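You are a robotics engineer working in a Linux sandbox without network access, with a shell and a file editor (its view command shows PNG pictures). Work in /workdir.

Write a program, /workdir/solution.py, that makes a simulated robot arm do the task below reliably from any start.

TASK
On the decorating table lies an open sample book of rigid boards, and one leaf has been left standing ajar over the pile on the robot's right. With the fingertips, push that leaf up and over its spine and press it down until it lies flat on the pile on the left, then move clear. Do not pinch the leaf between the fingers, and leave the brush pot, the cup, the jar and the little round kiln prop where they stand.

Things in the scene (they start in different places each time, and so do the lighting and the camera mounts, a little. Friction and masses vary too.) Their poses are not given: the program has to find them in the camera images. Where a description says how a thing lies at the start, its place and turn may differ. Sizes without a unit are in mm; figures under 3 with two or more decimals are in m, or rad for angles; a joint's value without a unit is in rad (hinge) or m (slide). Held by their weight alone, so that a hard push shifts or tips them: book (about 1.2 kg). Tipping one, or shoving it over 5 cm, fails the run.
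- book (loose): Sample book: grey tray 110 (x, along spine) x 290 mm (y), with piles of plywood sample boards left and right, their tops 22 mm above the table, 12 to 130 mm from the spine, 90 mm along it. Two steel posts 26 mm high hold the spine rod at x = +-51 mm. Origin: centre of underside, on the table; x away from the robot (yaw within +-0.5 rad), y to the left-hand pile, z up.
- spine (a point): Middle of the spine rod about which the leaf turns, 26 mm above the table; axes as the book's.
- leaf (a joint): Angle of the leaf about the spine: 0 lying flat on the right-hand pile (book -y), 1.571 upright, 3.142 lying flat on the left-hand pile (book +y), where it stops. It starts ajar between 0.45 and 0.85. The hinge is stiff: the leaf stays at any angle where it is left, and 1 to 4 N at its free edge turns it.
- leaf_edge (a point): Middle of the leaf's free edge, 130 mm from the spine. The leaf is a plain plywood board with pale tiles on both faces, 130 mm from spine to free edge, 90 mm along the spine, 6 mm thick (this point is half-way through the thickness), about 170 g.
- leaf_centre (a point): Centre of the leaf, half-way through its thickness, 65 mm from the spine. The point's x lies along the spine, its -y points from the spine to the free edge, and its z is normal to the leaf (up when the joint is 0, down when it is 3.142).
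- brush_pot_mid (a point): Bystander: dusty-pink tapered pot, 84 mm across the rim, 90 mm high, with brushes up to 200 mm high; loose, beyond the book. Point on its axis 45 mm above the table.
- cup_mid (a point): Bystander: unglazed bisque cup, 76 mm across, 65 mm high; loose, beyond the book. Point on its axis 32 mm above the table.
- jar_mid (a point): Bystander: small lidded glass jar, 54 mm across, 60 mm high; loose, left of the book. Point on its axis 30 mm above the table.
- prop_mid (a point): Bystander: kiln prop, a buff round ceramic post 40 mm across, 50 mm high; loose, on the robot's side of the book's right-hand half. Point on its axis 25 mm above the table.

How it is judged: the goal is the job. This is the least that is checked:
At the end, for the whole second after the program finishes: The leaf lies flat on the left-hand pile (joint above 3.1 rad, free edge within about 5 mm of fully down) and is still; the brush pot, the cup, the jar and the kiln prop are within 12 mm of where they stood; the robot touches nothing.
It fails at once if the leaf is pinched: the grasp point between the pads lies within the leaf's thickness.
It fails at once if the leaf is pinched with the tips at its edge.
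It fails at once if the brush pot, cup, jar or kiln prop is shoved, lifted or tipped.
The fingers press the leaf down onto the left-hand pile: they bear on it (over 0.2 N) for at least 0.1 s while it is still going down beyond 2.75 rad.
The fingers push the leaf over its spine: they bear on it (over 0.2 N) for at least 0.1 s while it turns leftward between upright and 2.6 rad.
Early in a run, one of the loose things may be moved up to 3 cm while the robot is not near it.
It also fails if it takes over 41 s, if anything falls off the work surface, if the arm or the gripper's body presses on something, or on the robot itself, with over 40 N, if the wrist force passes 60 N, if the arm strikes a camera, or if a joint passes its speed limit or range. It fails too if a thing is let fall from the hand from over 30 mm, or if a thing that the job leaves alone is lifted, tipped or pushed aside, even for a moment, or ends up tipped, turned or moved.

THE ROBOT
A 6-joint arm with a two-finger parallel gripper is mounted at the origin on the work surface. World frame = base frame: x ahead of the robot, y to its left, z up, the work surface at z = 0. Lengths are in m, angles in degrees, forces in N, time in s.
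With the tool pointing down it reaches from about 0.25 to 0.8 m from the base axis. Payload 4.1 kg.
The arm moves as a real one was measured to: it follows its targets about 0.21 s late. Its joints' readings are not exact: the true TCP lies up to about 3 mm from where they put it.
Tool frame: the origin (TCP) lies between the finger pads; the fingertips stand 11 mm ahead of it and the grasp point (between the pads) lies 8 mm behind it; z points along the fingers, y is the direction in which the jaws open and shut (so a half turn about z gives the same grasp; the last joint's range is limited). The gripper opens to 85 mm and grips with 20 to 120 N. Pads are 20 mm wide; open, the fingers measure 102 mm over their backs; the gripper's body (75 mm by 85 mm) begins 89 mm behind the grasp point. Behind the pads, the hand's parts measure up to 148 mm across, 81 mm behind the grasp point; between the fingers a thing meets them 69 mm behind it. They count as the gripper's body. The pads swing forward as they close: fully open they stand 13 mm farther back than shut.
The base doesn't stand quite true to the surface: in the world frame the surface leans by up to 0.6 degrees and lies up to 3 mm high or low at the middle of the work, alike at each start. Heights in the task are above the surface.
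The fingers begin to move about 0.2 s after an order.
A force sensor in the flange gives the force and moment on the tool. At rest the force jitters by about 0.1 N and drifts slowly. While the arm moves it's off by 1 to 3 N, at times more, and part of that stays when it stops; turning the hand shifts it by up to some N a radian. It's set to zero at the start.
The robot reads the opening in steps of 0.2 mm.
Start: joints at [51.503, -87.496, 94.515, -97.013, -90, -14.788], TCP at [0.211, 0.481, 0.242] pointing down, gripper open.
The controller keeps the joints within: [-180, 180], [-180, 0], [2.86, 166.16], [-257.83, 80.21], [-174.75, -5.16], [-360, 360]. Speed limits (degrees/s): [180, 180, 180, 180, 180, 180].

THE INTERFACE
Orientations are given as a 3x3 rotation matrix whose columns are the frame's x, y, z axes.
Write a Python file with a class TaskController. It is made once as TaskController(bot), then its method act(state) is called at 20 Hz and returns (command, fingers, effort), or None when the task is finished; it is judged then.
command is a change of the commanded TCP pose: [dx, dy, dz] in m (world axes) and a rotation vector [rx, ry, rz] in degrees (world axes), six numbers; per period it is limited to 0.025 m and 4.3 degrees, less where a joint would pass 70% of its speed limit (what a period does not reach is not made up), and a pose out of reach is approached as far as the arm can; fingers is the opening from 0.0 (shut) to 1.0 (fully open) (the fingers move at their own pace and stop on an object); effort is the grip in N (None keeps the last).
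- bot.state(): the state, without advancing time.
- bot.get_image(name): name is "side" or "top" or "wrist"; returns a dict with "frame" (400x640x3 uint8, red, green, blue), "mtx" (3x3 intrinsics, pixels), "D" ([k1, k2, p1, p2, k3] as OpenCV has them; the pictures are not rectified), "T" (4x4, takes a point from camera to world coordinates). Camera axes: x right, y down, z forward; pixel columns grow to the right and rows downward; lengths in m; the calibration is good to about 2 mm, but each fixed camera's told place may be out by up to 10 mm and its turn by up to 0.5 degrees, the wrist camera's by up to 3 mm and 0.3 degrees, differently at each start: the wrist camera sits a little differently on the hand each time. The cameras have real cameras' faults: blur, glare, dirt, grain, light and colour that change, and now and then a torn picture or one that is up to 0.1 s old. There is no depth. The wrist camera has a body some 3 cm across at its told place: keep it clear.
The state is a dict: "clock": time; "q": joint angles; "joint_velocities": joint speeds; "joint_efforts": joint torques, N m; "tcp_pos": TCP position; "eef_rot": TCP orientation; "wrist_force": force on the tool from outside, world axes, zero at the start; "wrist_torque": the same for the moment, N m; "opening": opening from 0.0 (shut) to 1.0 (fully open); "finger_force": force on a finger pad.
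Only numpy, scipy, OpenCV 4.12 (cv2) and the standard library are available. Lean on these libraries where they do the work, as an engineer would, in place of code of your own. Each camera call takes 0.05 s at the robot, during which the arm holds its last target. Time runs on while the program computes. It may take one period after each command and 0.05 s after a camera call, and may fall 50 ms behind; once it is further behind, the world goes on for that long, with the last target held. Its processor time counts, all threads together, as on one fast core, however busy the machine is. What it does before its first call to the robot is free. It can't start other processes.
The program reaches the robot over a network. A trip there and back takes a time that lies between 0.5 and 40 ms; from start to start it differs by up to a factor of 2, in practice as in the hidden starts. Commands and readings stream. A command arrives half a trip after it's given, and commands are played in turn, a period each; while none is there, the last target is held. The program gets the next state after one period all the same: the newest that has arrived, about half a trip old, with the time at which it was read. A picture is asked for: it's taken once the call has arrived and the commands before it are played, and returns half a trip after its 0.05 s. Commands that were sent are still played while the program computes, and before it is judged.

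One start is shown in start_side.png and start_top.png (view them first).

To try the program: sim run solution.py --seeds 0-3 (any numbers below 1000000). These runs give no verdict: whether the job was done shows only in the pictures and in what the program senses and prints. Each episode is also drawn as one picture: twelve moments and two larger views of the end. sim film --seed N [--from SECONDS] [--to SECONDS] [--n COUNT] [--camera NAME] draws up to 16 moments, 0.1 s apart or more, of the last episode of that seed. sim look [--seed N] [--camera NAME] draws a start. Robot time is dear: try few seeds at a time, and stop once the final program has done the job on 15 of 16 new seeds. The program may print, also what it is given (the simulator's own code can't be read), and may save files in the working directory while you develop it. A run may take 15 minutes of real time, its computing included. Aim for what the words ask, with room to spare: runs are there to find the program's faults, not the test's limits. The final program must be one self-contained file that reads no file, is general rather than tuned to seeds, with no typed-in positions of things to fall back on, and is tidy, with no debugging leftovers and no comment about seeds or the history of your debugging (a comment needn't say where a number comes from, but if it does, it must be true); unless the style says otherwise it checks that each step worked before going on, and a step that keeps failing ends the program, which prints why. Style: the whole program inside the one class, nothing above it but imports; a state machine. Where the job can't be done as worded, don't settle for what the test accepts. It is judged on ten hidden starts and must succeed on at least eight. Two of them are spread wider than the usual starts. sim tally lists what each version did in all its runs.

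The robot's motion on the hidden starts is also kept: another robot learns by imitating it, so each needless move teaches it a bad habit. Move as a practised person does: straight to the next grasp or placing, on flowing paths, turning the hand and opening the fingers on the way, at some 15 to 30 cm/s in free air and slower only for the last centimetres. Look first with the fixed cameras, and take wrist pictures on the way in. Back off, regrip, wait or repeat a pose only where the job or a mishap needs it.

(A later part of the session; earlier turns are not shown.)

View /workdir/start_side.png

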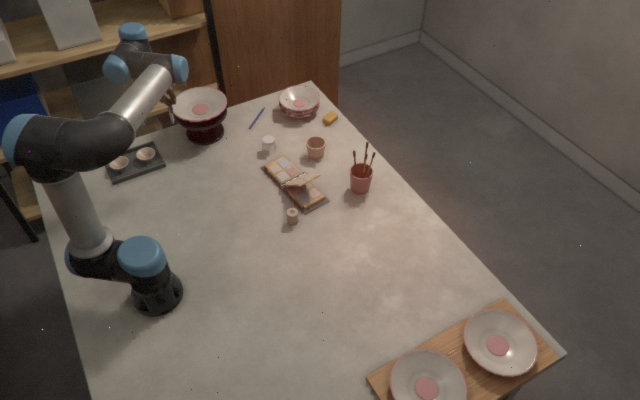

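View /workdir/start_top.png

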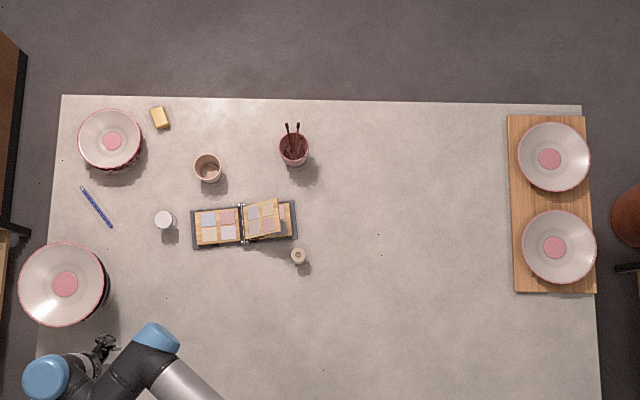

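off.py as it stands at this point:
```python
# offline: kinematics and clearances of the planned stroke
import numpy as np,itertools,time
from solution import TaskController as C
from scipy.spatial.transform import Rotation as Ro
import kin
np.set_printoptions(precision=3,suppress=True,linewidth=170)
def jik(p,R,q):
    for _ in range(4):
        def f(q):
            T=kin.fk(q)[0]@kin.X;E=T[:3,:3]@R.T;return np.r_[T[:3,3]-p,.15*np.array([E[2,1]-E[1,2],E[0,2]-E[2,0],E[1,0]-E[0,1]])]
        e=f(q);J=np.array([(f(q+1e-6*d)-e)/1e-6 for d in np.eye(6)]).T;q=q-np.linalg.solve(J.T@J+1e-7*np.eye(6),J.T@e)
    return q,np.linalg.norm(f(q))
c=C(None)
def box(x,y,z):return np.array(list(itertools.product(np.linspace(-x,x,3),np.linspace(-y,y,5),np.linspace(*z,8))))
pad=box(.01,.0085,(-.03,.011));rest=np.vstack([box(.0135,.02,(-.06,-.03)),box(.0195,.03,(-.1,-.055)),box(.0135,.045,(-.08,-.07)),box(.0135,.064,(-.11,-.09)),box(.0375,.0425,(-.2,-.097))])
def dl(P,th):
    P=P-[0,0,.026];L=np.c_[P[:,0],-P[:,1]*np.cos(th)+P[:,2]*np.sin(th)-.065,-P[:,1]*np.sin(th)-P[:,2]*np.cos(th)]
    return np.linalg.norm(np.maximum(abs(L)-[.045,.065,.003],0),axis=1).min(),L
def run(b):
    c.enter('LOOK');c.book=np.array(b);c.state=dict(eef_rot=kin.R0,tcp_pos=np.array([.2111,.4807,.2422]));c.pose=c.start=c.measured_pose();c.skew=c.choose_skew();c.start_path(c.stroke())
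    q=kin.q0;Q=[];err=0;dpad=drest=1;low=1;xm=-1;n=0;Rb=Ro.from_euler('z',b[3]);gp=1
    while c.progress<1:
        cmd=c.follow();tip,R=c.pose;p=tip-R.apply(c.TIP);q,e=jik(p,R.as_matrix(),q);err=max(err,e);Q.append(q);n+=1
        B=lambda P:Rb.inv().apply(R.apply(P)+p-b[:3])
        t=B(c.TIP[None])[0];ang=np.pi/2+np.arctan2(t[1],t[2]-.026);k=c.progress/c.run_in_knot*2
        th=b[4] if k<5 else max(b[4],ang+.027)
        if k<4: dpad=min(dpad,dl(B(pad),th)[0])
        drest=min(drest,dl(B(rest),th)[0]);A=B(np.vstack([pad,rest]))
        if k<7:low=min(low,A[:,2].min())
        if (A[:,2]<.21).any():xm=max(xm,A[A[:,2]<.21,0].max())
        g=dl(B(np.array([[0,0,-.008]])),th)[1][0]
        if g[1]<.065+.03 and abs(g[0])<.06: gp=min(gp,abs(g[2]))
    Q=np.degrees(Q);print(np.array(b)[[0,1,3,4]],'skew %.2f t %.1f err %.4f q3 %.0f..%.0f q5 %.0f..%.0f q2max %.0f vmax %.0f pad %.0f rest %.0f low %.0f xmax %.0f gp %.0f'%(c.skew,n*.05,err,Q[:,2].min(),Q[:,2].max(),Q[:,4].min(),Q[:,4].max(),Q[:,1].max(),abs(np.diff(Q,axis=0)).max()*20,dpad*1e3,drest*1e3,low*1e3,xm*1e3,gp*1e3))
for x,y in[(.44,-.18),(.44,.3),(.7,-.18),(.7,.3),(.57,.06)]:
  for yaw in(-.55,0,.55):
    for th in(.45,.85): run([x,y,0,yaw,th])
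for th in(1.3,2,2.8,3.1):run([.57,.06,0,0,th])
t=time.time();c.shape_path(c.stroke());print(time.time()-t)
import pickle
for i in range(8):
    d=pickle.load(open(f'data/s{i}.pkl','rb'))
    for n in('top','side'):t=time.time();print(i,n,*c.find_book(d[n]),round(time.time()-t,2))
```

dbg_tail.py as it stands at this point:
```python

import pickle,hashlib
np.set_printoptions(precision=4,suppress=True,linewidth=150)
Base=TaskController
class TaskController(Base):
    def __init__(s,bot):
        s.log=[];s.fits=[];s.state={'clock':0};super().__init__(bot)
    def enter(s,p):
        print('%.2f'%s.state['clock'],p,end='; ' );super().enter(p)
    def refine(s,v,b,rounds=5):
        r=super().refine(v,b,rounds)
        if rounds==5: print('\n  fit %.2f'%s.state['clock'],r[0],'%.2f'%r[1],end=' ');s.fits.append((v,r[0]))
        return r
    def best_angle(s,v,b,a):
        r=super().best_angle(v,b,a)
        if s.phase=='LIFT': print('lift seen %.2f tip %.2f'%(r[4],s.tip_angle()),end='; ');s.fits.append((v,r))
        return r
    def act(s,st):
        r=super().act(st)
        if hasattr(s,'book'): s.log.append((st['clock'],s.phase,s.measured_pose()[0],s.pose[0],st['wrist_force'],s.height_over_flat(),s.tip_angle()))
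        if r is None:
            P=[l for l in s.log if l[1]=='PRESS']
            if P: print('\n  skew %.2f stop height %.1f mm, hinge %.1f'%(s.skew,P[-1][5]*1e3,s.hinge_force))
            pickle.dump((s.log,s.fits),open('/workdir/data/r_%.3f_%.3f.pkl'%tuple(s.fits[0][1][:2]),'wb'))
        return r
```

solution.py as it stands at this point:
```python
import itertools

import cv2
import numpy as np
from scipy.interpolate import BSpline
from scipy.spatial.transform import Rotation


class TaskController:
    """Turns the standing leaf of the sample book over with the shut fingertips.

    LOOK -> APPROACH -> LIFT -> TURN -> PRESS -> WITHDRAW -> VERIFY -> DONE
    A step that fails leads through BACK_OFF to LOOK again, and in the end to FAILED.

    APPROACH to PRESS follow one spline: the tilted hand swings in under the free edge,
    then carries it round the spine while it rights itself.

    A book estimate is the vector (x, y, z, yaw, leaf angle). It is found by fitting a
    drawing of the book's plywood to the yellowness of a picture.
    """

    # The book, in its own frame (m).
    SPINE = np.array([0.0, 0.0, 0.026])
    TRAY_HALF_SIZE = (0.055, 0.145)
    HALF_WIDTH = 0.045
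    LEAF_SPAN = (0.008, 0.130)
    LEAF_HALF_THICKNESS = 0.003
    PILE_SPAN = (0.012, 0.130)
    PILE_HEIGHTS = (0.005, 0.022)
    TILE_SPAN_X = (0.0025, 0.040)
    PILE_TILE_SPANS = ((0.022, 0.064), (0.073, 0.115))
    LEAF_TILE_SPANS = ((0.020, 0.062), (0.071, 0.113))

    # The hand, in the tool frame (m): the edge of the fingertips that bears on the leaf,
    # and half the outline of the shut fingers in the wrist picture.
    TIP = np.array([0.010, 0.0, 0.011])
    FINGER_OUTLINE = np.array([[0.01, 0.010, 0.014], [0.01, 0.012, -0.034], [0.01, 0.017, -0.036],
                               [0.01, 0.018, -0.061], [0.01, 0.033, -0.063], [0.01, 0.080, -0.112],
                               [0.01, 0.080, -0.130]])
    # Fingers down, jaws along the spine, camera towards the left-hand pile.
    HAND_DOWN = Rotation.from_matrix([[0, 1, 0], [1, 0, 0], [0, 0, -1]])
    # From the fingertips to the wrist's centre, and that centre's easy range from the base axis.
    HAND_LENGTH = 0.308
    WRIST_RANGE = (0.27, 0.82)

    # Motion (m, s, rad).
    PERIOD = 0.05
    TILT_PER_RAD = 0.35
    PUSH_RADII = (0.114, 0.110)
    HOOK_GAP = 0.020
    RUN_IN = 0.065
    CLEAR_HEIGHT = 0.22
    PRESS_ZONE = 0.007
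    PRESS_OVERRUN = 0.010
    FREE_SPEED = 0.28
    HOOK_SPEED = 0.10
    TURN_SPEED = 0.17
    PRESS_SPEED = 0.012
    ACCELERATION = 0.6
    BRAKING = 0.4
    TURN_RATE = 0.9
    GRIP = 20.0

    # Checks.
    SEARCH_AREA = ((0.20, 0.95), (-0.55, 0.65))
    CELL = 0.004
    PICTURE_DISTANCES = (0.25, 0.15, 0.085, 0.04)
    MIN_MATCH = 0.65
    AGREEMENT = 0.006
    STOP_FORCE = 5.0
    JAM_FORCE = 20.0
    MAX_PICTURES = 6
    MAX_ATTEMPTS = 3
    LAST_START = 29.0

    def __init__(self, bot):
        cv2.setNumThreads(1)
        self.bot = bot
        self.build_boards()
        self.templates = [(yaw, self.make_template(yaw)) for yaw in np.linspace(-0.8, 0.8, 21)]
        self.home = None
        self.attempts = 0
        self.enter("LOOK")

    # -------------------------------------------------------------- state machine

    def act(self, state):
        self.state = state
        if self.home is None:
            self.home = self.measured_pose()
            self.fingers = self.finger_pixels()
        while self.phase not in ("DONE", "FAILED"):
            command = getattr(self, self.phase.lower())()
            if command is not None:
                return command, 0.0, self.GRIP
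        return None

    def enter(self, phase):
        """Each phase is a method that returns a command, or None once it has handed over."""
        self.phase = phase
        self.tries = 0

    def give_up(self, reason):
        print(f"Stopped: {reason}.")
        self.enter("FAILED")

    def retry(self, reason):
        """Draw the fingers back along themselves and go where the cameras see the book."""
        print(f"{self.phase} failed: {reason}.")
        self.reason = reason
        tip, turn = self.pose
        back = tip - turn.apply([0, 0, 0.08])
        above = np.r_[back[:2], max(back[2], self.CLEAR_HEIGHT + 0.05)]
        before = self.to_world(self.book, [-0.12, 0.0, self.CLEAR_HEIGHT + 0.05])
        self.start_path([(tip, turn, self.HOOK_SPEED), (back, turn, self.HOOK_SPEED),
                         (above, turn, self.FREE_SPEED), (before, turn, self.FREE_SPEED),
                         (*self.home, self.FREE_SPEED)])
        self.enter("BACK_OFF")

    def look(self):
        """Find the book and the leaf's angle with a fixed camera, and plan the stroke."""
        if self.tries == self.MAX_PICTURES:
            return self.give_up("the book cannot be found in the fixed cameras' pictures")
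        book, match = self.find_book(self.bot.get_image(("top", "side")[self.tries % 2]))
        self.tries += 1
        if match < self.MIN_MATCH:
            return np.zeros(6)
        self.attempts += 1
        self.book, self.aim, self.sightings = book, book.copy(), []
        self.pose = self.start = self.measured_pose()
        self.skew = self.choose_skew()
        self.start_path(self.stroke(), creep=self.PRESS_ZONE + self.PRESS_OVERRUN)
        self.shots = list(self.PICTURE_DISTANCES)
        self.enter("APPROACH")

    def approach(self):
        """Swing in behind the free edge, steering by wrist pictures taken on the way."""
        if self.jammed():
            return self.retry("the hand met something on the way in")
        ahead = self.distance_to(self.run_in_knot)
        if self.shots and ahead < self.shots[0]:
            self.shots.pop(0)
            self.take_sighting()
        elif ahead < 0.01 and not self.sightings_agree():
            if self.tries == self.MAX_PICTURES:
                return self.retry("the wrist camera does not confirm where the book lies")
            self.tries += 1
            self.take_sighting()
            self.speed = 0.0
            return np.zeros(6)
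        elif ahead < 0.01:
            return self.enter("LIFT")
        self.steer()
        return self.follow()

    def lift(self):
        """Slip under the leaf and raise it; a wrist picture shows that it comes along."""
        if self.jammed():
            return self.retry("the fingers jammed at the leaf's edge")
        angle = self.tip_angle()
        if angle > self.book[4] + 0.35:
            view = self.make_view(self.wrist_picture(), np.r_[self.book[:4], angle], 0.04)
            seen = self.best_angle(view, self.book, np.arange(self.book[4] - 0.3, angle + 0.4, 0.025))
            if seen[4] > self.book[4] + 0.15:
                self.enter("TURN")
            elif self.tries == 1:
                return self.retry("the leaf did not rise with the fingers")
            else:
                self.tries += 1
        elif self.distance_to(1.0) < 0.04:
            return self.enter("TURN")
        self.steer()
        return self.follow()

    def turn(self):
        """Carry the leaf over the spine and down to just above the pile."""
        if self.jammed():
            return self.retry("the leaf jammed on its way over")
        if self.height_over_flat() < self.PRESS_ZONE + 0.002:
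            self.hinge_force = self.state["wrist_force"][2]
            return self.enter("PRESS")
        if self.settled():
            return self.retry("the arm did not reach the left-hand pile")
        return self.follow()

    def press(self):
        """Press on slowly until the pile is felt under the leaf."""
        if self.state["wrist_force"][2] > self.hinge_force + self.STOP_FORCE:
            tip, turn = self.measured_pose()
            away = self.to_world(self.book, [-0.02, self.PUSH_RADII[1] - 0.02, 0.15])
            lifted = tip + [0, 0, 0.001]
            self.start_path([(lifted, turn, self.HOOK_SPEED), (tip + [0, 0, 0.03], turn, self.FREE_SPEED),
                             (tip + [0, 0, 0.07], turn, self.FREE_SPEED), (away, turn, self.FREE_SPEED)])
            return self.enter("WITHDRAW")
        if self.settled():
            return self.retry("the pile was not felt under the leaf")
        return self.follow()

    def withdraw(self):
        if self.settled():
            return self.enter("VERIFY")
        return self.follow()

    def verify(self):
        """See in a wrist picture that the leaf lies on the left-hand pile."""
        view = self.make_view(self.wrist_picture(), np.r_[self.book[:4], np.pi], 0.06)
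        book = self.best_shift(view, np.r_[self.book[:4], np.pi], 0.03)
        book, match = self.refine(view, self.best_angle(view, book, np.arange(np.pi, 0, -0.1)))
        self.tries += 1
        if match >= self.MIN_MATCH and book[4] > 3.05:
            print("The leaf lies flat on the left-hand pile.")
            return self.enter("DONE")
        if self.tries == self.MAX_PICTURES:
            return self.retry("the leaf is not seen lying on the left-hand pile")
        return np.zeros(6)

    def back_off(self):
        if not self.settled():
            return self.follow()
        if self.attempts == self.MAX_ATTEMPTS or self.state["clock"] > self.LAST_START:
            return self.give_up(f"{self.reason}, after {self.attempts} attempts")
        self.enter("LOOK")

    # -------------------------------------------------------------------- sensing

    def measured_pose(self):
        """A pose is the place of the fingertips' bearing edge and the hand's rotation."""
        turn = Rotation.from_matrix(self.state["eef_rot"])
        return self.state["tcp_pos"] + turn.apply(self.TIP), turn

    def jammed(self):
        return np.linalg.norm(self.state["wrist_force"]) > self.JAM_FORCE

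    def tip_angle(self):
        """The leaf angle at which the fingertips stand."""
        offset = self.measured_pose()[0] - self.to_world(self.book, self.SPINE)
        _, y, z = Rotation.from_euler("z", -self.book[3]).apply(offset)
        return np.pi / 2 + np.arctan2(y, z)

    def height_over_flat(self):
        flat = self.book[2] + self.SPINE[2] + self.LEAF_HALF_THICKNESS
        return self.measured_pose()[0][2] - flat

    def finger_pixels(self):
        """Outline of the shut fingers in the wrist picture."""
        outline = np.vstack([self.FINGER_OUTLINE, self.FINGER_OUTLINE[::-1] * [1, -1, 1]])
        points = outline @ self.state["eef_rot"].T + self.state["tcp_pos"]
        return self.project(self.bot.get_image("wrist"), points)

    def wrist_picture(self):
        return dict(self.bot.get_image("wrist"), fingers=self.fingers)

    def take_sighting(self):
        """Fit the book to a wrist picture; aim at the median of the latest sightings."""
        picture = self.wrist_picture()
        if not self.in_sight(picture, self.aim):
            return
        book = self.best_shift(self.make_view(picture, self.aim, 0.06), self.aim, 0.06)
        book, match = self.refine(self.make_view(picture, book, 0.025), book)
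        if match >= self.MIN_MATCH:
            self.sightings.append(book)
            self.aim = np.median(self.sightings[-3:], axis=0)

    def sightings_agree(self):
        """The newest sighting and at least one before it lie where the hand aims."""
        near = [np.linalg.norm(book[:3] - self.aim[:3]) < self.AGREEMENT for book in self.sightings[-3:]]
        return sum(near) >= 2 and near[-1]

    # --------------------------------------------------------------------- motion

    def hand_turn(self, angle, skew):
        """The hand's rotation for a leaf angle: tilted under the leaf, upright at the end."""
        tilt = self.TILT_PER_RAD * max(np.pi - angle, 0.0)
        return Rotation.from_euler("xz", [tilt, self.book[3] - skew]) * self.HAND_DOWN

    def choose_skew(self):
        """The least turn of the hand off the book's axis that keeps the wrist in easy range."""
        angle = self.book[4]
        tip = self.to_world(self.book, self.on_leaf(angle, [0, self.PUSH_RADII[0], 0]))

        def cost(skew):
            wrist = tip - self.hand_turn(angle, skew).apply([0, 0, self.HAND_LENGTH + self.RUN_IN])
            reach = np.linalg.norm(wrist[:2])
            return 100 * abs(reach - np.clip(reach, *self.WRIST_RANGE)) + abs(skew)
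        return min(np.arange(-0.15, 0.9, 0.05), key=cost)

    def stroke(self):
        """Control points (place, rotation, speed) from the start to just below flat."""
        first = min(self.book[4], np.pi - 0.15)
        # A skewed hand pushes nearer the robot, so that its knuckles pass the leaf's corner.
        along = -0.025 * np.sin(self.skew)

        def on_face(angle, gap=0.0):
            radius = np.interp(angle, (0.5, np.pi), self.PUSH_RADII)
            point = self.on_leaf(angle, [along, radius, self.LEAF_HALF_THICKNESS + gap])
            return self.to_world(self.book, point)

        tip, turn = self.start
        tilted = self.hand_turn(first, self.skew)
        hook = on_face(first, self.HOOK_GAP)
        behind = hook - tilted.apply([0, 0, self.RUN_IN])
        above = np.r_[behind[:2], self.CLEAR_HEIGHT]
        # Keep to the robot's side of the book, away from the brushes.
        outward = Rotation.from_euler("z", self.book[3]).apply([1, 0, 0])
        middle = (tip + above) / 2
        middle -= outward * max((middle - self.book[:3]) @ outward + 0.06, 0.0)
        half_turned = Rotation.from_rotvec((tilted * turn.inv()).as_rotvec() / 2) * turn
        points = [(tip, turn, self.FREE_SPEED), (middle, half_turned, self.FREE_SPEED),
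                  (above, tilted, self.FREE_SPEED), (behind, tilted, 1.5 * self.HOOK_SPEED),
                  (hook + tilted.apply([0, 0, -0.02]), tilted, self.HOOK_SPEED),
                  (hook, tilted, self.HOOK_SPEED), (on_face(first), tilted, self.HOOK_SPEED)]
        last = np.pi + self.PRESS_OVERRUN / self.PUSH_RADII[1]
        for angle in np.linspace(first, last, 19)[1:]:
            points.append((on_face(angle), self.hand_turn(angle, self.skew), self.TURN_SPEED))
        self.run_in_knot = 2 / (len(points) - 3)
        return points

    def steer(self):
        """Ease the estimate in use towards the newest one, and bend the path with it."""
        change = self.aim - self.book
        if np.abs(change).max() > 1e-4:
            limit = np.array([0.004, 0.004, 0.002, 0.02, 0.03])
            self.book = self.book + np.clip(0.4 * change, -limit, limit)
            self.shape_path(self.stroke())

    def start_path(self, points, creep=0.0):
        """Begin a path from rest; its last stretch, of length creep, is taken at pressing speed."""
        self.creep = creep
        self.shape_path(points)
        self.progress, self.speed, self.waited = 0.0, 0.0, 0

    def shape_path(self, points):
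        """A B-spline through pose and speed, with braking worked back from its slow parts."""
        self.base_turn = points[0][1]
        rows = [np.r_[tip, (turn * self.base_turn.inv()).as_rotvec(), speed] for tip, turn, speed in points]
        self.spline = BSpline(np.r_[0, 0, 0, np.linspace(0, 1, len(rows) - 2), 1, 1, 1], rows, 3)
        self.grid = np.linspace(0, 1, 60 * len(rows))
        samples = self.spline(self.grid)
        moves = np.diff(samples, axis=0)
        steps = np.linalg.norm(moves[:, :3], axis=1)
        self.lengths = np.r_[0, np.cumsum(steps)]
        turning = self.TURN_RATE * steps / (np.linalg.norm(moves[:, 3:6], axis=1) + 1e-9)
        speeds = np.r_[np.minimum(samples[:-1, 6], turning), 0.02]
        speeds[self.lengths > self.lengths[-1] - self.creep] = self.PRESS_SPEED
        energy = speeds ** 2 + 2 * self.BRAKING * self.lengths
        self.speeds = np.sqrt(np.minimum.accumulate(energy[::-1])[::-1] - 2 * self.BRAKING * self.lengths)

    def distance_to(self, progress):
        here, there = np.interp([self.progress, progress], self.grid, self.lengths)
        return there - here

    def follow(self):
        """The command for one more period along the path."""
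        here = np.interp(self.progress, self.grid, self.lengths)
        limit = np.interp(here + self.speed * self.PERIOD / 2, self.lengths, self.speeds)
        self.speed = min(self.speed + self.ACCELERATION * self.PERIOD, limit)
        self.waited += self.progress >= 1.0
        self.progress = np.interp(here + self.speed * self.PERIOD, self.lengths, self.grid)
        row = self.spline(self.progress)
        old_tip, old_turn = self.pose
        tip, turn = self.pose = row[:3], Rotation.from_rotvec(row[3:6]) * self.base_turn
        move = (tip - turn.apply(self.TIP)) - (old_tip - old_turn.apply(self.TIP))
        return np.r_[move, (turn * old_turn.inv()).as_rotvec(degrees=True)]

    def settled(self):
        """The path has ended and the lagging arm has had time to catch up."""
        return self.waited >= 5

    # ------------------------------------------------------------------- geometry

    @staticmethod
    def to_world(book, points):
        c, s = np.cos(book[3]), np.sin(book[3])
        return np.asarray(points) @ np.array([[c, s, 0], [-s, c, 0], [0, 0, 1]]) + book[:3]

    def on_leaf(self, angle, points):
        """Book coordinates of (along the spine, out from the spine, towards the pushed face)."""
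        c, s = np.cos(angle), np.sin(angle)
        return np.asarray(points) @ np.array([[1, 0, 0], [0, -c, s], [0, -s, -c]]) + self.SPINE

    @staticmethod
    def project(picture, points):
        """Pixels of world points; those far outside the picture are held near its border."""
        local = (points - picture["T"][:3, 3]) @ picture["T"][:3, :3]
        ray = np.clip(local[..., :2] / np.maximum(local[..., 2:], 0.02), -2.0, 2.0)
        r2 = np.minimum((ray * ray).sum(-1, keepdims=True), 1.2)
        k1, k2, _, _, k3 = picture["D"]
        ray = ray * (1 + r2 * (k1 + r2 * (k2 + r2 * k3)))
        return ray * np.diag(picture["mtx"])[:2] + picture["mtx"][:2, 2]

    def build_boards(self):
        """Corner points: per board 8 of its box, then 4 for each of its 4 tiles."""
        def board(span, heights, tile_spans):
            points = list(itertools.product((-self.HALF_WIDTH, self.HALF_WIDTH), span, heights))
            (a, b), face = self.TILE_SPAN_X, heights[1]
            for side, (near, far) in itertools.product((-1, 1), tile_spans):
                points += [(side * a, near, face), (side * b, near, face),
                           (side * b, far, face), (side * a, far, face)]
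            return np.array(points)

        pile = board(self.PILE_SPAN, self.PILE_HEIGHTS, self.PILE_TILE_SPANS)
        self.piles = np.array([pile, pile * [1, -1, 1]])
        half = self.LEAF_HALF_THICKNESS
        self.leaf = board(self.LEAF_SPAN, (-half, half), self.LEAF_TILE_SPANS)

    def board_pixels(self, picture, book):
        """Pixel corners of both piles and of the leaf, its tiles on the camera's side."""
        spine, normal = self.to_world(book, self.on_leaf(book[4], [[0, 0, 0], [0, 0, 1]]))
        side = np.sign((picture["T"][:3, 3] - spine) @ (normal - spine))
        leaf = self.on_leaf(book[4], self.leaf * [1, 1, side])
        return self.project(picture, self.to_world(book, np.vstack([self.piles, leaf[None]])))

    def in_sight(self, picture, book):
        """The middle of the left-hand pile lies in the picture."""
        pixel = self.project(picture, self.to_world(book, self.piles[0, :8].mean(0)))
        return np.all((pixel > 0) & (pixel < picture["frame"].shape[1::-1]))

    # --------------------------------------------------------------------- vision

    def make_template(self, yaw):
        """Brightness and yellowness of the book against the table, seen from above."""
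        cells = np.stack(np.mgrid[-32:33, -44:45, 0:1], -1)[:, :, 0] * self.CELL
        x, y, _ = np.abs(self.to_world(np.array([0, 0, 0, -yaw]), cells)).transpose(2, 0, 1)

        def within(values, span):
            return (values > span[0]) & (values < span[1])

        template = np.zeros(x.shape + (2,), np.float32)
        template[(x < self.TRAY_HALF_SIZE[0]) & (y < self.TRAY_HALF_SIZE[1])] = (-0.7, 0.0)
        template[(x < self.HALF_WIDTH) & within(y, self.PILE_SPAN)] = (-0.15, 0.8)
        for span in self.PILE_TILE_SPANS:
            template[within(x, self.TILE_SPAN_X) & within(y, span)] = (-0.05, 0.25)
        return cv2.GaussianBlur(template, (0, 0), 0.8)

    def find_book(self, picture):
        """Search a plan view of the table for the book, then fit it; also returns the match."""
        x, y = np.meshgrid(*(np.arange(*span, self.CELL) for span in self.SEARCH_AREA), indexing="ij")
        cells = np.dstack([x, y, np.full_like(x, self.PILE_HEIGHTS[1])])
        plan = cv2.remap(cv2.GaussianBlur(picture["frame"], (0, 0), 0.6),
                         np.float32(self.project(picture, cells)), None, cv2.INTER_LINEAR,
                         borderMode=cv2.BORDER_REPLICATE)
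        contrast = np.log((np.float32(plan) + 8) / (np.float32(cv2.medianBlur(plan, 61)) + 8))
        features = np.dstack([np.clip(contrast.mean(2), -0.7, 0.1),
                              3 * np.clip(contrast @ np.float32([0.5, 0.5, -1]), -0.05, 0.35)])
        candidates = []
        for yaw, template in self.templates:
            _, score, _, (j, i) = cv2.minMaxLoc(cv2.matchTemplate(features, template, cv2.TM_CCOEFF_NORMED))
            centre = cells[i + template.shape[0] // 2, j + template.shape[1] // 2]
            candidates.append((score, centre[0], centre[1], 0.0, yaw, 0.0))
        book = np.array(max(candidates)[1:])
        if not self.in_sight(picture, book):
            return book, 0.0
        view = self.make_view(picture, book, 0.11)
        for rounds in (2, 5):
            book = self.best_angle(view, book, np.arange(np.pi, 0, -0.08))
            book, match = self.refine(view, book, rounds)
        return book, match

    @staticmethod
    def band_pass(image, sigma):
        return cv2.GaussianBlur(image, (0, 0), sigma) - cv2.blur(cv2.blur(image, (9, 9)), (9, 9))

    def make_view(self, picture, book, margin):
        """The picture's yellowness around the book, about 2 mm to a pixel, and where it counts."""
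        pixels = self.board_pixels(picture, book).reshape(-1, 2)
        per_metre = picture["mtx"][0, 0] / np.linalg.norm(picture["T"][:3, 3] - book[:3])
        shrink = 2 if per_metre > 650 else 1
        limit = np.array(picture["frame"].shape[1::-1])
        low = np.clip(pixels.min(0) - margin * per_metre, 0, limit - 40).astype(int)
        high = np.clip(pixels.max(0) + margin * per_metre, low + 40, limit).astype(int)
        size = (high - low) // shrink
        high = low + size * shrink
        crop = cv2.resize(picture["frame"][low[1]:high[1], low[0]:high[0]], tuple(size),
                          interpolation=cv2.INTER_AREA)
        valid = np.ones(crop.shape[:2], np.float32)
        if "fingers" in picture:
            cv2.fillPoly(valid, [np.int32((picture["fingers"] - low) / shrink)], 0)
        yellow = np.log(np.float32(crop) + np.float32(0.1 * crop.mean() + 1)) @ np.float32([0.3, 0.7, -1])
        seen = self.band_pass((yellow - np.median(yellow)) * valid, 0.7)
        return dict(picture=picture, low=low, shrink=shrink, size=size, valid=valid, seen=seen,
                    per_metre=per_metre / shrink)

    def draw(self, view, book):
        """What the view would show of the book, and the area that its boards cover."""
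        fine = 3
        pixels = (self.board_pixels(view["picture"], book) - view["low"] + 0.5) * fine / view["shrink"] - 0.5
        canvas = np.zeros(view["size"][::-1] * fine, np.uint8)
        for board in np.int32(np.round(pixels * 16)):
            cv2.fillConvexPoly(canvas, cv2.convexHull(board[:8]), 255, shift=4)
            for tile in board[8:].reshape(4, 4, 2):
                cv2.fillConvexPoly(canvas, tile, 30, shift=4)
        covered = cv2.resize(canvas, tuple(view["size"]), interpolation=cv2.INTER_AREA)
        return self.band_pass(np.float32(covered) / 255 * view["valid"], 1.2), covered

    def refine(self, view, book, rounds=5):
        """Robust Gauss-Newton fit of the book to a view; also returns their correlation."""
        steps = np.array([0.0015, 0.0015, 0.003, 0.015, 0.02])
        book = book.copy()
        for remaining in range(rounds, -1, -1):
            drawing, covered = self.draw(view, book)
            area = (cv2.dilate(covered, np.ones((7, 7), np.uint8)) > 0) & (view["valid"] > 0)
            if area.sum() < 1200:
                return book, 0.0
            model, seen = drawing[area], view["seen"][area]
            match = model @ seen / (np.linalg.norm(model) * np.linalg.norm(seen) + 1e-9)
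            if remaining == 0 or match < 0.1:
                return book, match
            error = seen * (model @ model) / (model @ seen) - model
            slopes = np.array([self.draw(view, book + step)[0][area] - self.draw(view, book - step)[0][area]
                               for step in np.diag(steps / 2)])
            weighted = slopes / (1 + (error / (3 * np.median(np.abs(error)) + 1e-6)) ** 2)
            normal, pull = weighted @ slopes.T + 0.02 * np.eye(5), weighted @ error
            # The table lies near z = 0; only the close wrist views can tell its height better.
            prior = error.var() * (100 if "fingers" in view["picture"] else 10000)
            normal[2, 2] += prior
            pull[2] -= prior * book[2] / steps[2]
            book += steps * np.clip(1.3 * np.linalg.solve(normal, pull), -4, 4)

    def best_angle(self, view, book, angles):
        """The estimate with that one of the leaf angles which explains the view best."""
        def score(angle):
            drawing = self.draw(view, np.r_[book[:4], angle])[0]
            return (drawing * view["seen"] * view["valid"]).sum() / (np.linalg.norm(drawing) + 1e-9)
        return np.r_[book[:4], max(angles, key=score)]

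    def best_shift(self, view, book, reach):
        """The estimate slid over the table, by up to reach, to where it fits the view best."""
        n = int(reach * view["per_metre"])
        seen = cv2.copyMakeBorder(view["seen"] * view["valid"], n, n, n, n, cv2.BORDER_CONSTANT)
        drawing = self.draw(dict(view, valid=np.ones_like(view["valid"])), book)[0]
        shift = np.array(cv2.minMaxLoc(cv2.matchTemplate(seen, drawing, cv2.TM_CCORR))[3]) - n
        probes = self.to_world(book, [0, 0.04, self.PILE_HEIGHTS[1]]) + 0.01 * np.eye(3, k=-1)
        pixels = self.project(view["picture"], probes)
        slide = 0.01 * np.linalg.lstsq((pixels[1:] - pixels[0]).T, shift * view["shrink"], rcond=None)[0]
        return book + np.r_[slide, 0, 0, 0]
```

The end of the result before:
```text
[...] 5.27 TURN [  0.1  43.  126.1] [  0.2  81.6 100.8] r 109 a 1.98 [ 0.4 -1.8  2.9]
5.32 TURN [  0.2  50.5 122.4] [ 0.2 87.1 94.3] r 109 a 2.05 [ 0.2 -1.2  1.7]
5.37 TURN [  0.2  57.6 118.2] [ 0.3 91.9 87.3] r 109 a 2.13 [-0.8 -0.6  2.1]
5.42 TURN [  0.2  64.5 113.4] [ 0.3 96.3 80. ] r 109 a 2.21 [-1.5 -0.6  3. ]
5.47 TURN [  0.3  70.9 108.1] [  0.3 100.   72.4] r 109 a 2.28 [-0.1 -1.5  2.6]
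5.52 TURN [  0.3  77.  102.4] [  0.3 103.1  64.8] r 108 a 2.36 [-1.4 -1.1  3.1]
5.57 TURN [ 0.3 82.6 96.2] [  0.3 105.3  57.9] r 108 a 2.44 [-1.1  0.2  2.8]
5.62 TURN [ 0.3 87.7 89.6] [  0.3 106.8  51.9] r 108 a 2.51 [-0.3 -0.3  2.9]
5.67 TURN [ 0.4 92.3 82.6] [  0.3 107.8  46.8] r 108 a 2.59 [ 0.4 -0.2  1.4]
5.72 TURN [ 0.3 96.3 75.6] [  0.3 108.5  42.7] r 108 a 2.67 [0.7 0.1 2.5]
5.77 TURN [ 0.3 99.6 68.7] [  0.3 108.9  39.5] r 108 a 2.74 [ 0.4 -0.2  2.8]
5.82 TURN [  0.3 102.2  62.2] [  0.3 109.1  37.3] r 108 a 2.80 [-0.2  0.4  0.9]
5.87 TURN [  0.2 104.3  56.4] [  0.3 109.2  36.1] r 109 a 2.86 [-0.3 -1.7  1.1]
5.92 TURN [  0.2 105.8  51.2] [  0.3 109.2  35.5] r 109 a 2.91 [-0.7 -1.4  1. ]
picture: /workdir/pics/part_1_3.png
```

```bash
cd /workdir; python3 - <<'E'
s=open('solution.py').read()
s=s.replace('''    TILT_PER_RAD = 0.35
    PUSH_RADII = (0.114, 0.110)
''','''    MAX_TILT = 0.95
    UPRIGHT_AT = 1.42
    # The fingertips' distance from the spine against the leaf's angle. The book slides easily,
    # so the pads' friction is put to use: easing outward while the leaf is low takes the push
    # off the book, and wiping inward from about 70 degrees on holds the book down.
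    PUSH_ANGLES = (0.4, 1.2, 2.0, np.pi)
    PUSH_RADII = (0.107, 0.121, 0.101, 0.100)
''')
s=s.replace("tilt = self.TILT_PER_RAD * max(np.pi - angle, 0.0)","tilt = np.clip(self.UPRIGHT_AT - angle, 0.0, self.MAX_TILT)")
s=s.replace("radius = np.interp(angle, (0.5, np.pi), self.PUSH_RADII)","radius = np.interp(angle, self.PUSH_ANGLES, self.PUSH_RADII) - 0.15 * gap")
s=s.replace("self.PUSH_RADII[1]","self.PUSH_RADII[-1]").replace("np.pi], 0.06)\n        book = self.best_shift(view, np.r_[self.book[:4], np.pi], 0.03)","np.pi], 0.07)\n        book = self.best_shift(view, np.r_[self.book[:4], np.pi], 0.06)")
s=s.replace("RUN_IN = 0.065","RUN_IN = 0.07").replace("TURN_RATE = 0.9","TURN_RATE = 1.0").replace("PRESS_ZONE = 0.007","PRESS_ZONE = 0.008").replace("self.PRESS_ZONE + 0.002","self.PRESS_ZONE + 0.005")
open('solution.py','w').write(s)
s=open('off.py').read()
s=s[:s.index("t=time.time();c.shape")]
s=s.replace("dl(B(rest),th)[0])","dl(B(rest),th+.02)[0])")
s=s.replace("    Q=np.degrees(Q);","""    f=kin.q0.copy();rr=[]
    for qq in np.repeat(Q,5,0):
        f=f+(qq-f)*(1-np.exp(-.01/.125));T=kin.fk(f)[0]@kin.X;t=Rb.inv().apply(T[:3,:3]@c.TIP+T[:3,3]-b[:3]);rr.append((np.pi/2+np.arctan2(t[1],t[2]-.026),np.hypot(t[1],t[2]-.026)*1e3))
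    rr=np.array(rr);i0=np.argmax(rr[:,1]<125);rr=rr[i0:];rr=rr[np.argmin(rr[:,0]):]
    if b[3]==0:print('      r:',np.interp(np.arange(b[4],2.1,.12),*rr.T).round(1))
    Q=np.degrees(Q);""")
open('off.py','w').write(s)
E
python3 off.py
```

```text
[ 0.44 -0.18 -0.55  0.45] skew 0.00 t 6.5 err 0.0000 q3 95..130 q5 -90..-55 q2max -67 vmax 111 pad 13 rest 17 low 40 xmax 64 gp 9
[ 0.44 -0.18 -0.55  0.85] skew 0.00 t 5.9 err 0.0000 q3 95..126 q5 -90..-64 q2max -79 vmax 82 pad 16 rest 18 low 90 xmax 64 gp 10
      r: [109.7 110.1 111.4 113.  114.8 116.1 116.2 114.4 112.  109.3 106.5 103.6 101.4 100. ]
[ 0.44 -0.18  0.    0.45] skew 0.00 t 6.7 err 0.0000 q3 62..127 q5 -90..-67 q2max -47 vmax 88 pad 13 rest 17 low 40 xmax 64 gp 9
      r: [116.6 116.7 117.1 116.2 113.9 111.4 108.6 105.7 103.  101.   99.8]
[ 0.44 -0.18  0.    0.85] skew 0.00 t 6.0 err 0.0000 q3 79..127 q5 -90..-73 q2max -67 vmax 75 pad 15 rest 18 low 90 xmax 64 gp 10
[ 0.44 -0.18  0.55  0.45] skew 0.15 t 6.8 err 0.0000 q3 31..133 q5 -90..-72 q2max -31 vmax 99 pad 13 rest 14 low 40 xmax 60 gp 9
[ 0.44 -0.18  0.55  0.85] skew 0.00 t 6.1 err 0.0000 q3 58..133 q5 -90..-78 q2max -54 vmax 90 pad 16 rest 18 low 89 xmax 64 gp 10
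[ 0.44  0.3  -0.55  0.45] skew -0.15 t 4.9 err 0.0000 q3 95..154 q5 -90..-37 q2max -65 vmax 120 pad 12 rest 14 low 40 xmax 91 gp 9
[ 0.44  0.3  -0.55  0.85] skew 0.00 t 4.2 err 0.0000 q3 95..145 q5 -90..-58 q2max -65 vmax 73 pad 16 rest 18 low 89 xmax 64 gp 10
      r: [109.4 109.4 110.4 111.7 113.5 114.9 115.1 113.6 111.4 109.  106.3 103.5 101.4 100. ]
[0.44 0.3  0.   0.45] skew 0.00 t 5.1 err 0.0000 q3 95..128 q5 -90..-43 q2max -68 vmax 97 pad 14 rest 17 low 40 xmax 64 gp 9
      r: [116.3 116.1 116.3 115.3 113.3 110.9 108.3 105.5 102.9 101.   99.9]
[0.44 0.3  0.   0.85] skew 0.00 t 4.4 err 0.0000 q3 95..124 q5 -90..-58 q2max -68 vmax 76 pad 16 rest 18 low 90 xmax 64 gp 10
[0.44 0.3  0.55 0.45] skew 0.00 t 5.2 err 0.0000 q3 82..112 q5 -90..-54 q2max -58 vmax 98 pad 15 rest 17 low 40 xmax 64 gp 9
[0.44 0.3  0.55 0.85] skew 0.00 t 4.5 err 0.0000 q3 90..112 q5 -90..-65 q2max -73 vmax 89 pad 16 rest 18 low 90 xmax 64 gp 10
[ 0.7  -0.18 -0.55  0.45] skew 0.00 t 6.8 err 0.0000 q3 68..124 q5 -90..-41 q2max -48 vmax 63 pad 12 rest 17 low 40 xmax 64 gp 9
[ 0.7  -0.18 -0.55  0.85] skew 0.00 t 6.2 err 0.0000 q3 68..118 q5 -90..-59 q2max -48 vmax 57 pad 15 rest 18 low 90 xmax 64 gp 10
      r: [109.4 109.3 110.1 111.5 113.3 114.6 115.  113.4 111.3 108.9 106.2 103.5 101.3  99.9]
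[ 0.7  -0.18  0.    0.45] skew 0.35 t 7.0 err 0.0000 q3 44..120 q5 -90..-46 q2max -36 vmax 58 pad 11 rest 9 low 40 xmax 53 gp 9
      r: [116.4 116.3 116.6 115.5 113.3 110.9 108.4 105.5 102.9 101.   99.8]
[ 0.7  -0.18  0.    0.85] skew 0.10 t 6.4 err 0.0000 q3 32..113 q5 -90..-64 q2max -38 vmax 69 pad 15 rest 17 low 90 xmax 62 gp 10
[ 0.7  -0.18  0.55  0.45] skew 0.85 t 7.1 err 0.0000 q3 24..118 q5 -90..-45 q2max -25 vmax 75 pad 6 rest 4 low 40 xmax 30 gp 5
[ 0.7  -0.18  0.55  0.85] skew 0.80 t 6.4 err 0.0000 q3 36..113 q5 -90..-61 q2max -39 vmax 63 pad 7 rest 11 low 90 xmax 31 gp 6
[ 0.7   0.3  -0.55  0.45] skew 0.00 t 5.5 err 0.0000 q3 47..124 q5 -90..-37 q2max -36 vmax 87 pad 14 rest 17 low 40 xmax 64 gp 9
[ 0.7   0.3  -0.55  0.85] skew 0.00 t 4.9 err 0.0000 q3 47..109 q5 -90..-60 q2max -36 vmax 86 pad 16 rest 18 low 90 xmax 64 gp 10
      r: [109.3 109.2 110.1 111.6 113.2 114.8 114.9 113.3 111.3 108.9 106.2 103.5 101.3 100. ]
[0.7  0.3  0.   0.45] skew 0.00 t 5.8 err 0.0000 q3 57..110 q5 -90..-39 q2max -42 vmax 57 pad 14 rest 17 low 40 xmax 64 gp 9
      r: [116.2 116.  116.1 115.2 113.1 110.8 108.2 105.5 102.9 101.   99.8]
[0.7  0.3  0.   0.85] skew 0.00 t 5.1 err 0.0000 q3 57..103 q5 -90..-58 q2max -42 vmax 57 pad 15 rest 18 low 90 xmax 64 gp 10
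[0.7  0.3  0.55 0.45] skew 0.35 t 5.9 err 0.0000 q3 48..105 q5 -90..-42 q2max -37 vmax 58 pad 11 rest 9 low 40 xmax 53 gp 9
[0.7  0.3  0.55 0.85] skew 0.15 t 5.2 err 0.0000 q3 35..99 q5 -90..-62 q2max -39 vmax 68 pad 14 rest 17 low 90 xmax 60 gp 10
[ 0.57  0.06 -0.55  0.45] skew 0.00 t 5.9 err 0.0000 q3 95..130 q5 -90..-40 q2max -63 vmax 76 pad 14 rest 17 low 40 xmax 64 gp 9
[ 0.57  0.06 -0.55  0.85] skew 0.00 t 5.2 err 0.0000 q3 94..122 q5 -90..-58 q2max -63 vmax 59 pad 16 rest 18 low 90 xmax 64 gp 10
      r: [109.5 109.6 110.6 112.  113.6 115.  115.1 113.4 111.2 108.8 106.2 103.4 101.2  99.9]
[0.57 0.06 0.   0.45] skew 0.00 t 6.1 err 0.0000 q3 81..119 q5 -90..-51 q2max -56 vmax 72 pad 15 rest 17 low 40 xmax 64 gp 9
      r: [116.3 116.1 116.2 115.3 113.1 110.8 108.2 105.4 102.8 100.9  99.8]
[0.57 0.06 0.   0.85] skew 0.00 t 5.4 err 0.0000 q3 87..114 q5 -90..-63 q2max -68 vmax 61 pad 14 rest 18 low 90 xmax 64 gp 10
[0.57 0.06 0.55 0.45] skew 0.10 t 6.2 err 0.0000 q3 38..113 q5 -90..-62 q2max -34 vmax 75 pad 14 rest 15 low 40 xmax 62 gp 9
[0.57 0.06 0.55 0.85] skew 0.00 t 5.5 err 0.0000 q3 55..112 q5 -90..-72 q2max -52 vmax 71 pad 16 rest 18 low 89 xmax 64 gp 10
      r: [117.5 113.6 110.2 106.8 103.8 101.5 100.2]
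[0.57 0.06 0.   1.3 ] skew 0.00 t 4.6 err 0.0000 q3 91..106 q5 -90..-83 q2max -68 vmax 50 pad 16 rest 18 low 133 xmax 64 gp 10
      r: [101.3]
[0.57 0.06 0.   2.  ] skew 0.00 t 4.0 err 0.0000 q3 91..104 q5 -90..-90 q2max -68 vmax 47 pad 20 rest 19 low 113 xmax 64 gp 20
      r: []
[0.57 0.06 0.   2.8 ] skew 0.00 t 3.5 err 0.0000 q3 91..104 q5 -90..-90 q2max -68 vmax 47 pad 22 rest 40 low 63 xmax 64 gp 21
      r: []
[0.57 0.06 0.   3.1 ] skew 0.00 t 3.4 err 0.0000 q3 92..104 q5 -90..-90 q2max -68 vmax 47 pad 32 rest 40 low 44 xmax 64 gp 21
```

```bash
cd /workdir; sed -i 's/PUSH_ANGLES = (0.4, 1.2, 2.0, np.pi)/PUSH_ANGLES = (0.4, 1.22, 2.0, np.pi)/; s/PUSH_RADII = (0.107, 0.121, 0.101, 0.100)/PUSH_RADII = (0.104, 0.124, 0.101, 0.100)/' solution.py
python3 - <<'E'
s=open('dbg_tail.py').read()
s=s.replace("            pickle.dump","            print('  SLID',(1e3*Rotation.from_euler('z',-s.book[3]).apply(s.fits[-1][1][:3]-s.book[:3])).round(1),'yaw %.3f'%(s.fits[-1][1][3]-s.book[3]))\n            pickle.dump")
open('dbg_tail.py','w').write(s)
E
cat solution.py dbg_tail.py > dbg.py; sim run dbg.py --seeds 1-4
```

```text
seed 1: ran (9.56 s, 0.1 s of it while the program computed)
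  peaks (forces smoothed over 0.04 s; joint_speed as a share of its limit): {'wrist_N': 16.52, 'joint_speed': 0.37}
  printed:
    0.00 LOOK; 
      fit 0.00 [ 0.6449  0.2516 -0.      0.4473  0.5481] 0.92 0.00 APPROACH; 
      fit 1.99 [0.6518 0.2357 0.0048 0.437  0.6852] 0.90 
      fit 2.42 [0.6529 0.236  0.0036 0.4513 0.5749] 0.92 
      fit 2.76 [0.6525 0.2372 0.0019 0.457  0.5184] 0.90 
      fit 3.04 [0.6522 0.2353 0.0028 0.4488 0.5619] 0.87 3.27 LIFT; lift seen 1.01 tip 0.95; 4.72 TURN; 6.36 PRESS; 6.91 WITHDRAW; 8.16 VERIFY; 
      fit 8.16 [0.6521 0.2369 0.0038 0.4595 3.0986] 0.91 The leaf lies flat on the left-hand pile.
    8.16 DONE; 
      skew 0.00 stop height 3.3 mm, hinge 0.8
      SLID [0.  0.9 1.1] yaw 0.008
seed 2: ran (9.33 s, 0.12 s of it while the program computed)
  peaks (forces smoothed over 0.04 s; joint_speed as a share of its limit): {'wrist_N': 25.13, 'joint_speed': 0.44}
  printed:
    0.00 LOOK; 
      fit 0.00 [ 0.48    0.0235 -0.     -0.4075  0.656 ] 0.90 0.00 APPROACH; 
      fit 2.02 [ 0.4715  0.021   0.0016 -0.4176  0.8003] 0.93 
      fit 2.44 [ 0.4728  0.021   0.0008 -0.4091  0.6593] 0.94 
      fit 2.77 [ 0.4737  0.0216 -0.0001 -0.4057  0.6442] 0.93 
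      fit 3.04 [ 0.4722  0.0207  0.0009 -0.4137  0.6793] 0.88 3.27 LIFT; lift seen 1.06 tip 1.01; 4.67 TURN; 6.24 PRESS; 6.69 WITHDRAW; 7.94 VERIFY; 
      fit 7.94 [ 0.4716  0.0224  0.0031 -0.4086  3.1354] 0.94 The leaf lies flat on the left-hand pile.
    7.94 DONE; 
      skew 0.00 stop height 4.1 mm, hinge 0.8
      SLID [-1.7  0.8  2.3] yaw 0.001
seed 3: ran (10.47 s, 0.1 s of it while the program computed)
  peaks (forces smoothed over 0.04 s; joint_speed as a share of its limit): {'wrist_N': 17.25, 'joint_speed': 0.39}
  printed:
    0.00 LOOK; 
      fit 0.00 [ 0.5855 -0.0949  0.      0.0866  0.4511] 0.85 0.00 APPROACH; 
      fit 2.73 [ 0.5879 -0.0832  0.0021  0.0798  0.4511] 0.93 
      fit 3.22 [ 0.5885 -0.0819  0.0002  0.0933  0.4441] 0.92 
      fit 3.54 [ 0.5871 -0.0828  0.0016  0.0885  0.4453] 0.86 
      fit 3.82 [ 0.5864 -0.0835  0.002   0.0829  0.4782] 0.88 4.05 LIFT; lift seen 0.92 tip 0.85; 5.50 TURN; 7.22 PRESS; 7.83 WITHDRAW; 9.07 VERIFY; 
      fit 9.07 [ 0.5867 -0.0815  0.0057  0.0856  3.1595] 0.93 The leaf lies flat on the left-hand pile.
    9.07 DONE; 
      skew 0.00 stop height 2.5 mm, hinge 0.4
      SLID [-0.4  1.3  4.2] yaw -0.003
seed 4: ran (9.57 s, 0.1 s of it while the program computed)
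  peaks (forces smoothed over 0.04 s; joint_speed as a share of its limit): {'wrist_N': 15.67, 'joint_speed': 0.34}
  printed:
    0.00 LOOK; 
      fit 0.00 [ 0.5845  0.0028  0.     -0.4297  0.6912] 0.92 0.00 APPROACH; 
      fit 2.19 [ 0.5983  0.0068  0.0013 -0.4136  0.6609] 0.94 
      fit 2.67 [ 0.5983  0.0067  0.001  -0.4155  0.6659] 0.94 
      fit 3.01 [ 0.5976  0.0065  0.001  -0.4167  0.679 ] 0.91 
      fit 3.24 [ 0.5967  0.0052  0.0024 -0.4181  0.6899] 0.88 3.52 LIFT; lift seen 1.15 tip 1.07; 4.92 TURN; 6.39 PRESS; 6.94 WITHDRAW; 8.19 VERIFY; 
      fit 8.19 [ 0.5978  0.0081  0.0012 -0.4127  3.1407] 0.94 The leaf lies flat on the left-hand pile.
    8.19 DONE; 
      skew 0.00 stop height 3.3 mm, hinge 1.2
      SLID [-0.5  1.6  0.2] yaw 0.004
seed 1 drawn, picture: /workdir/pics/film_17_1.png
seed 2 drawn, picture: /workdir/pics/film_17_2.png
seed 3 drawn, picture: /workdir/pics/film_17_3.png
seed 4 drawn, picture: /workdir/pics/film_17_4.png
4 run
```

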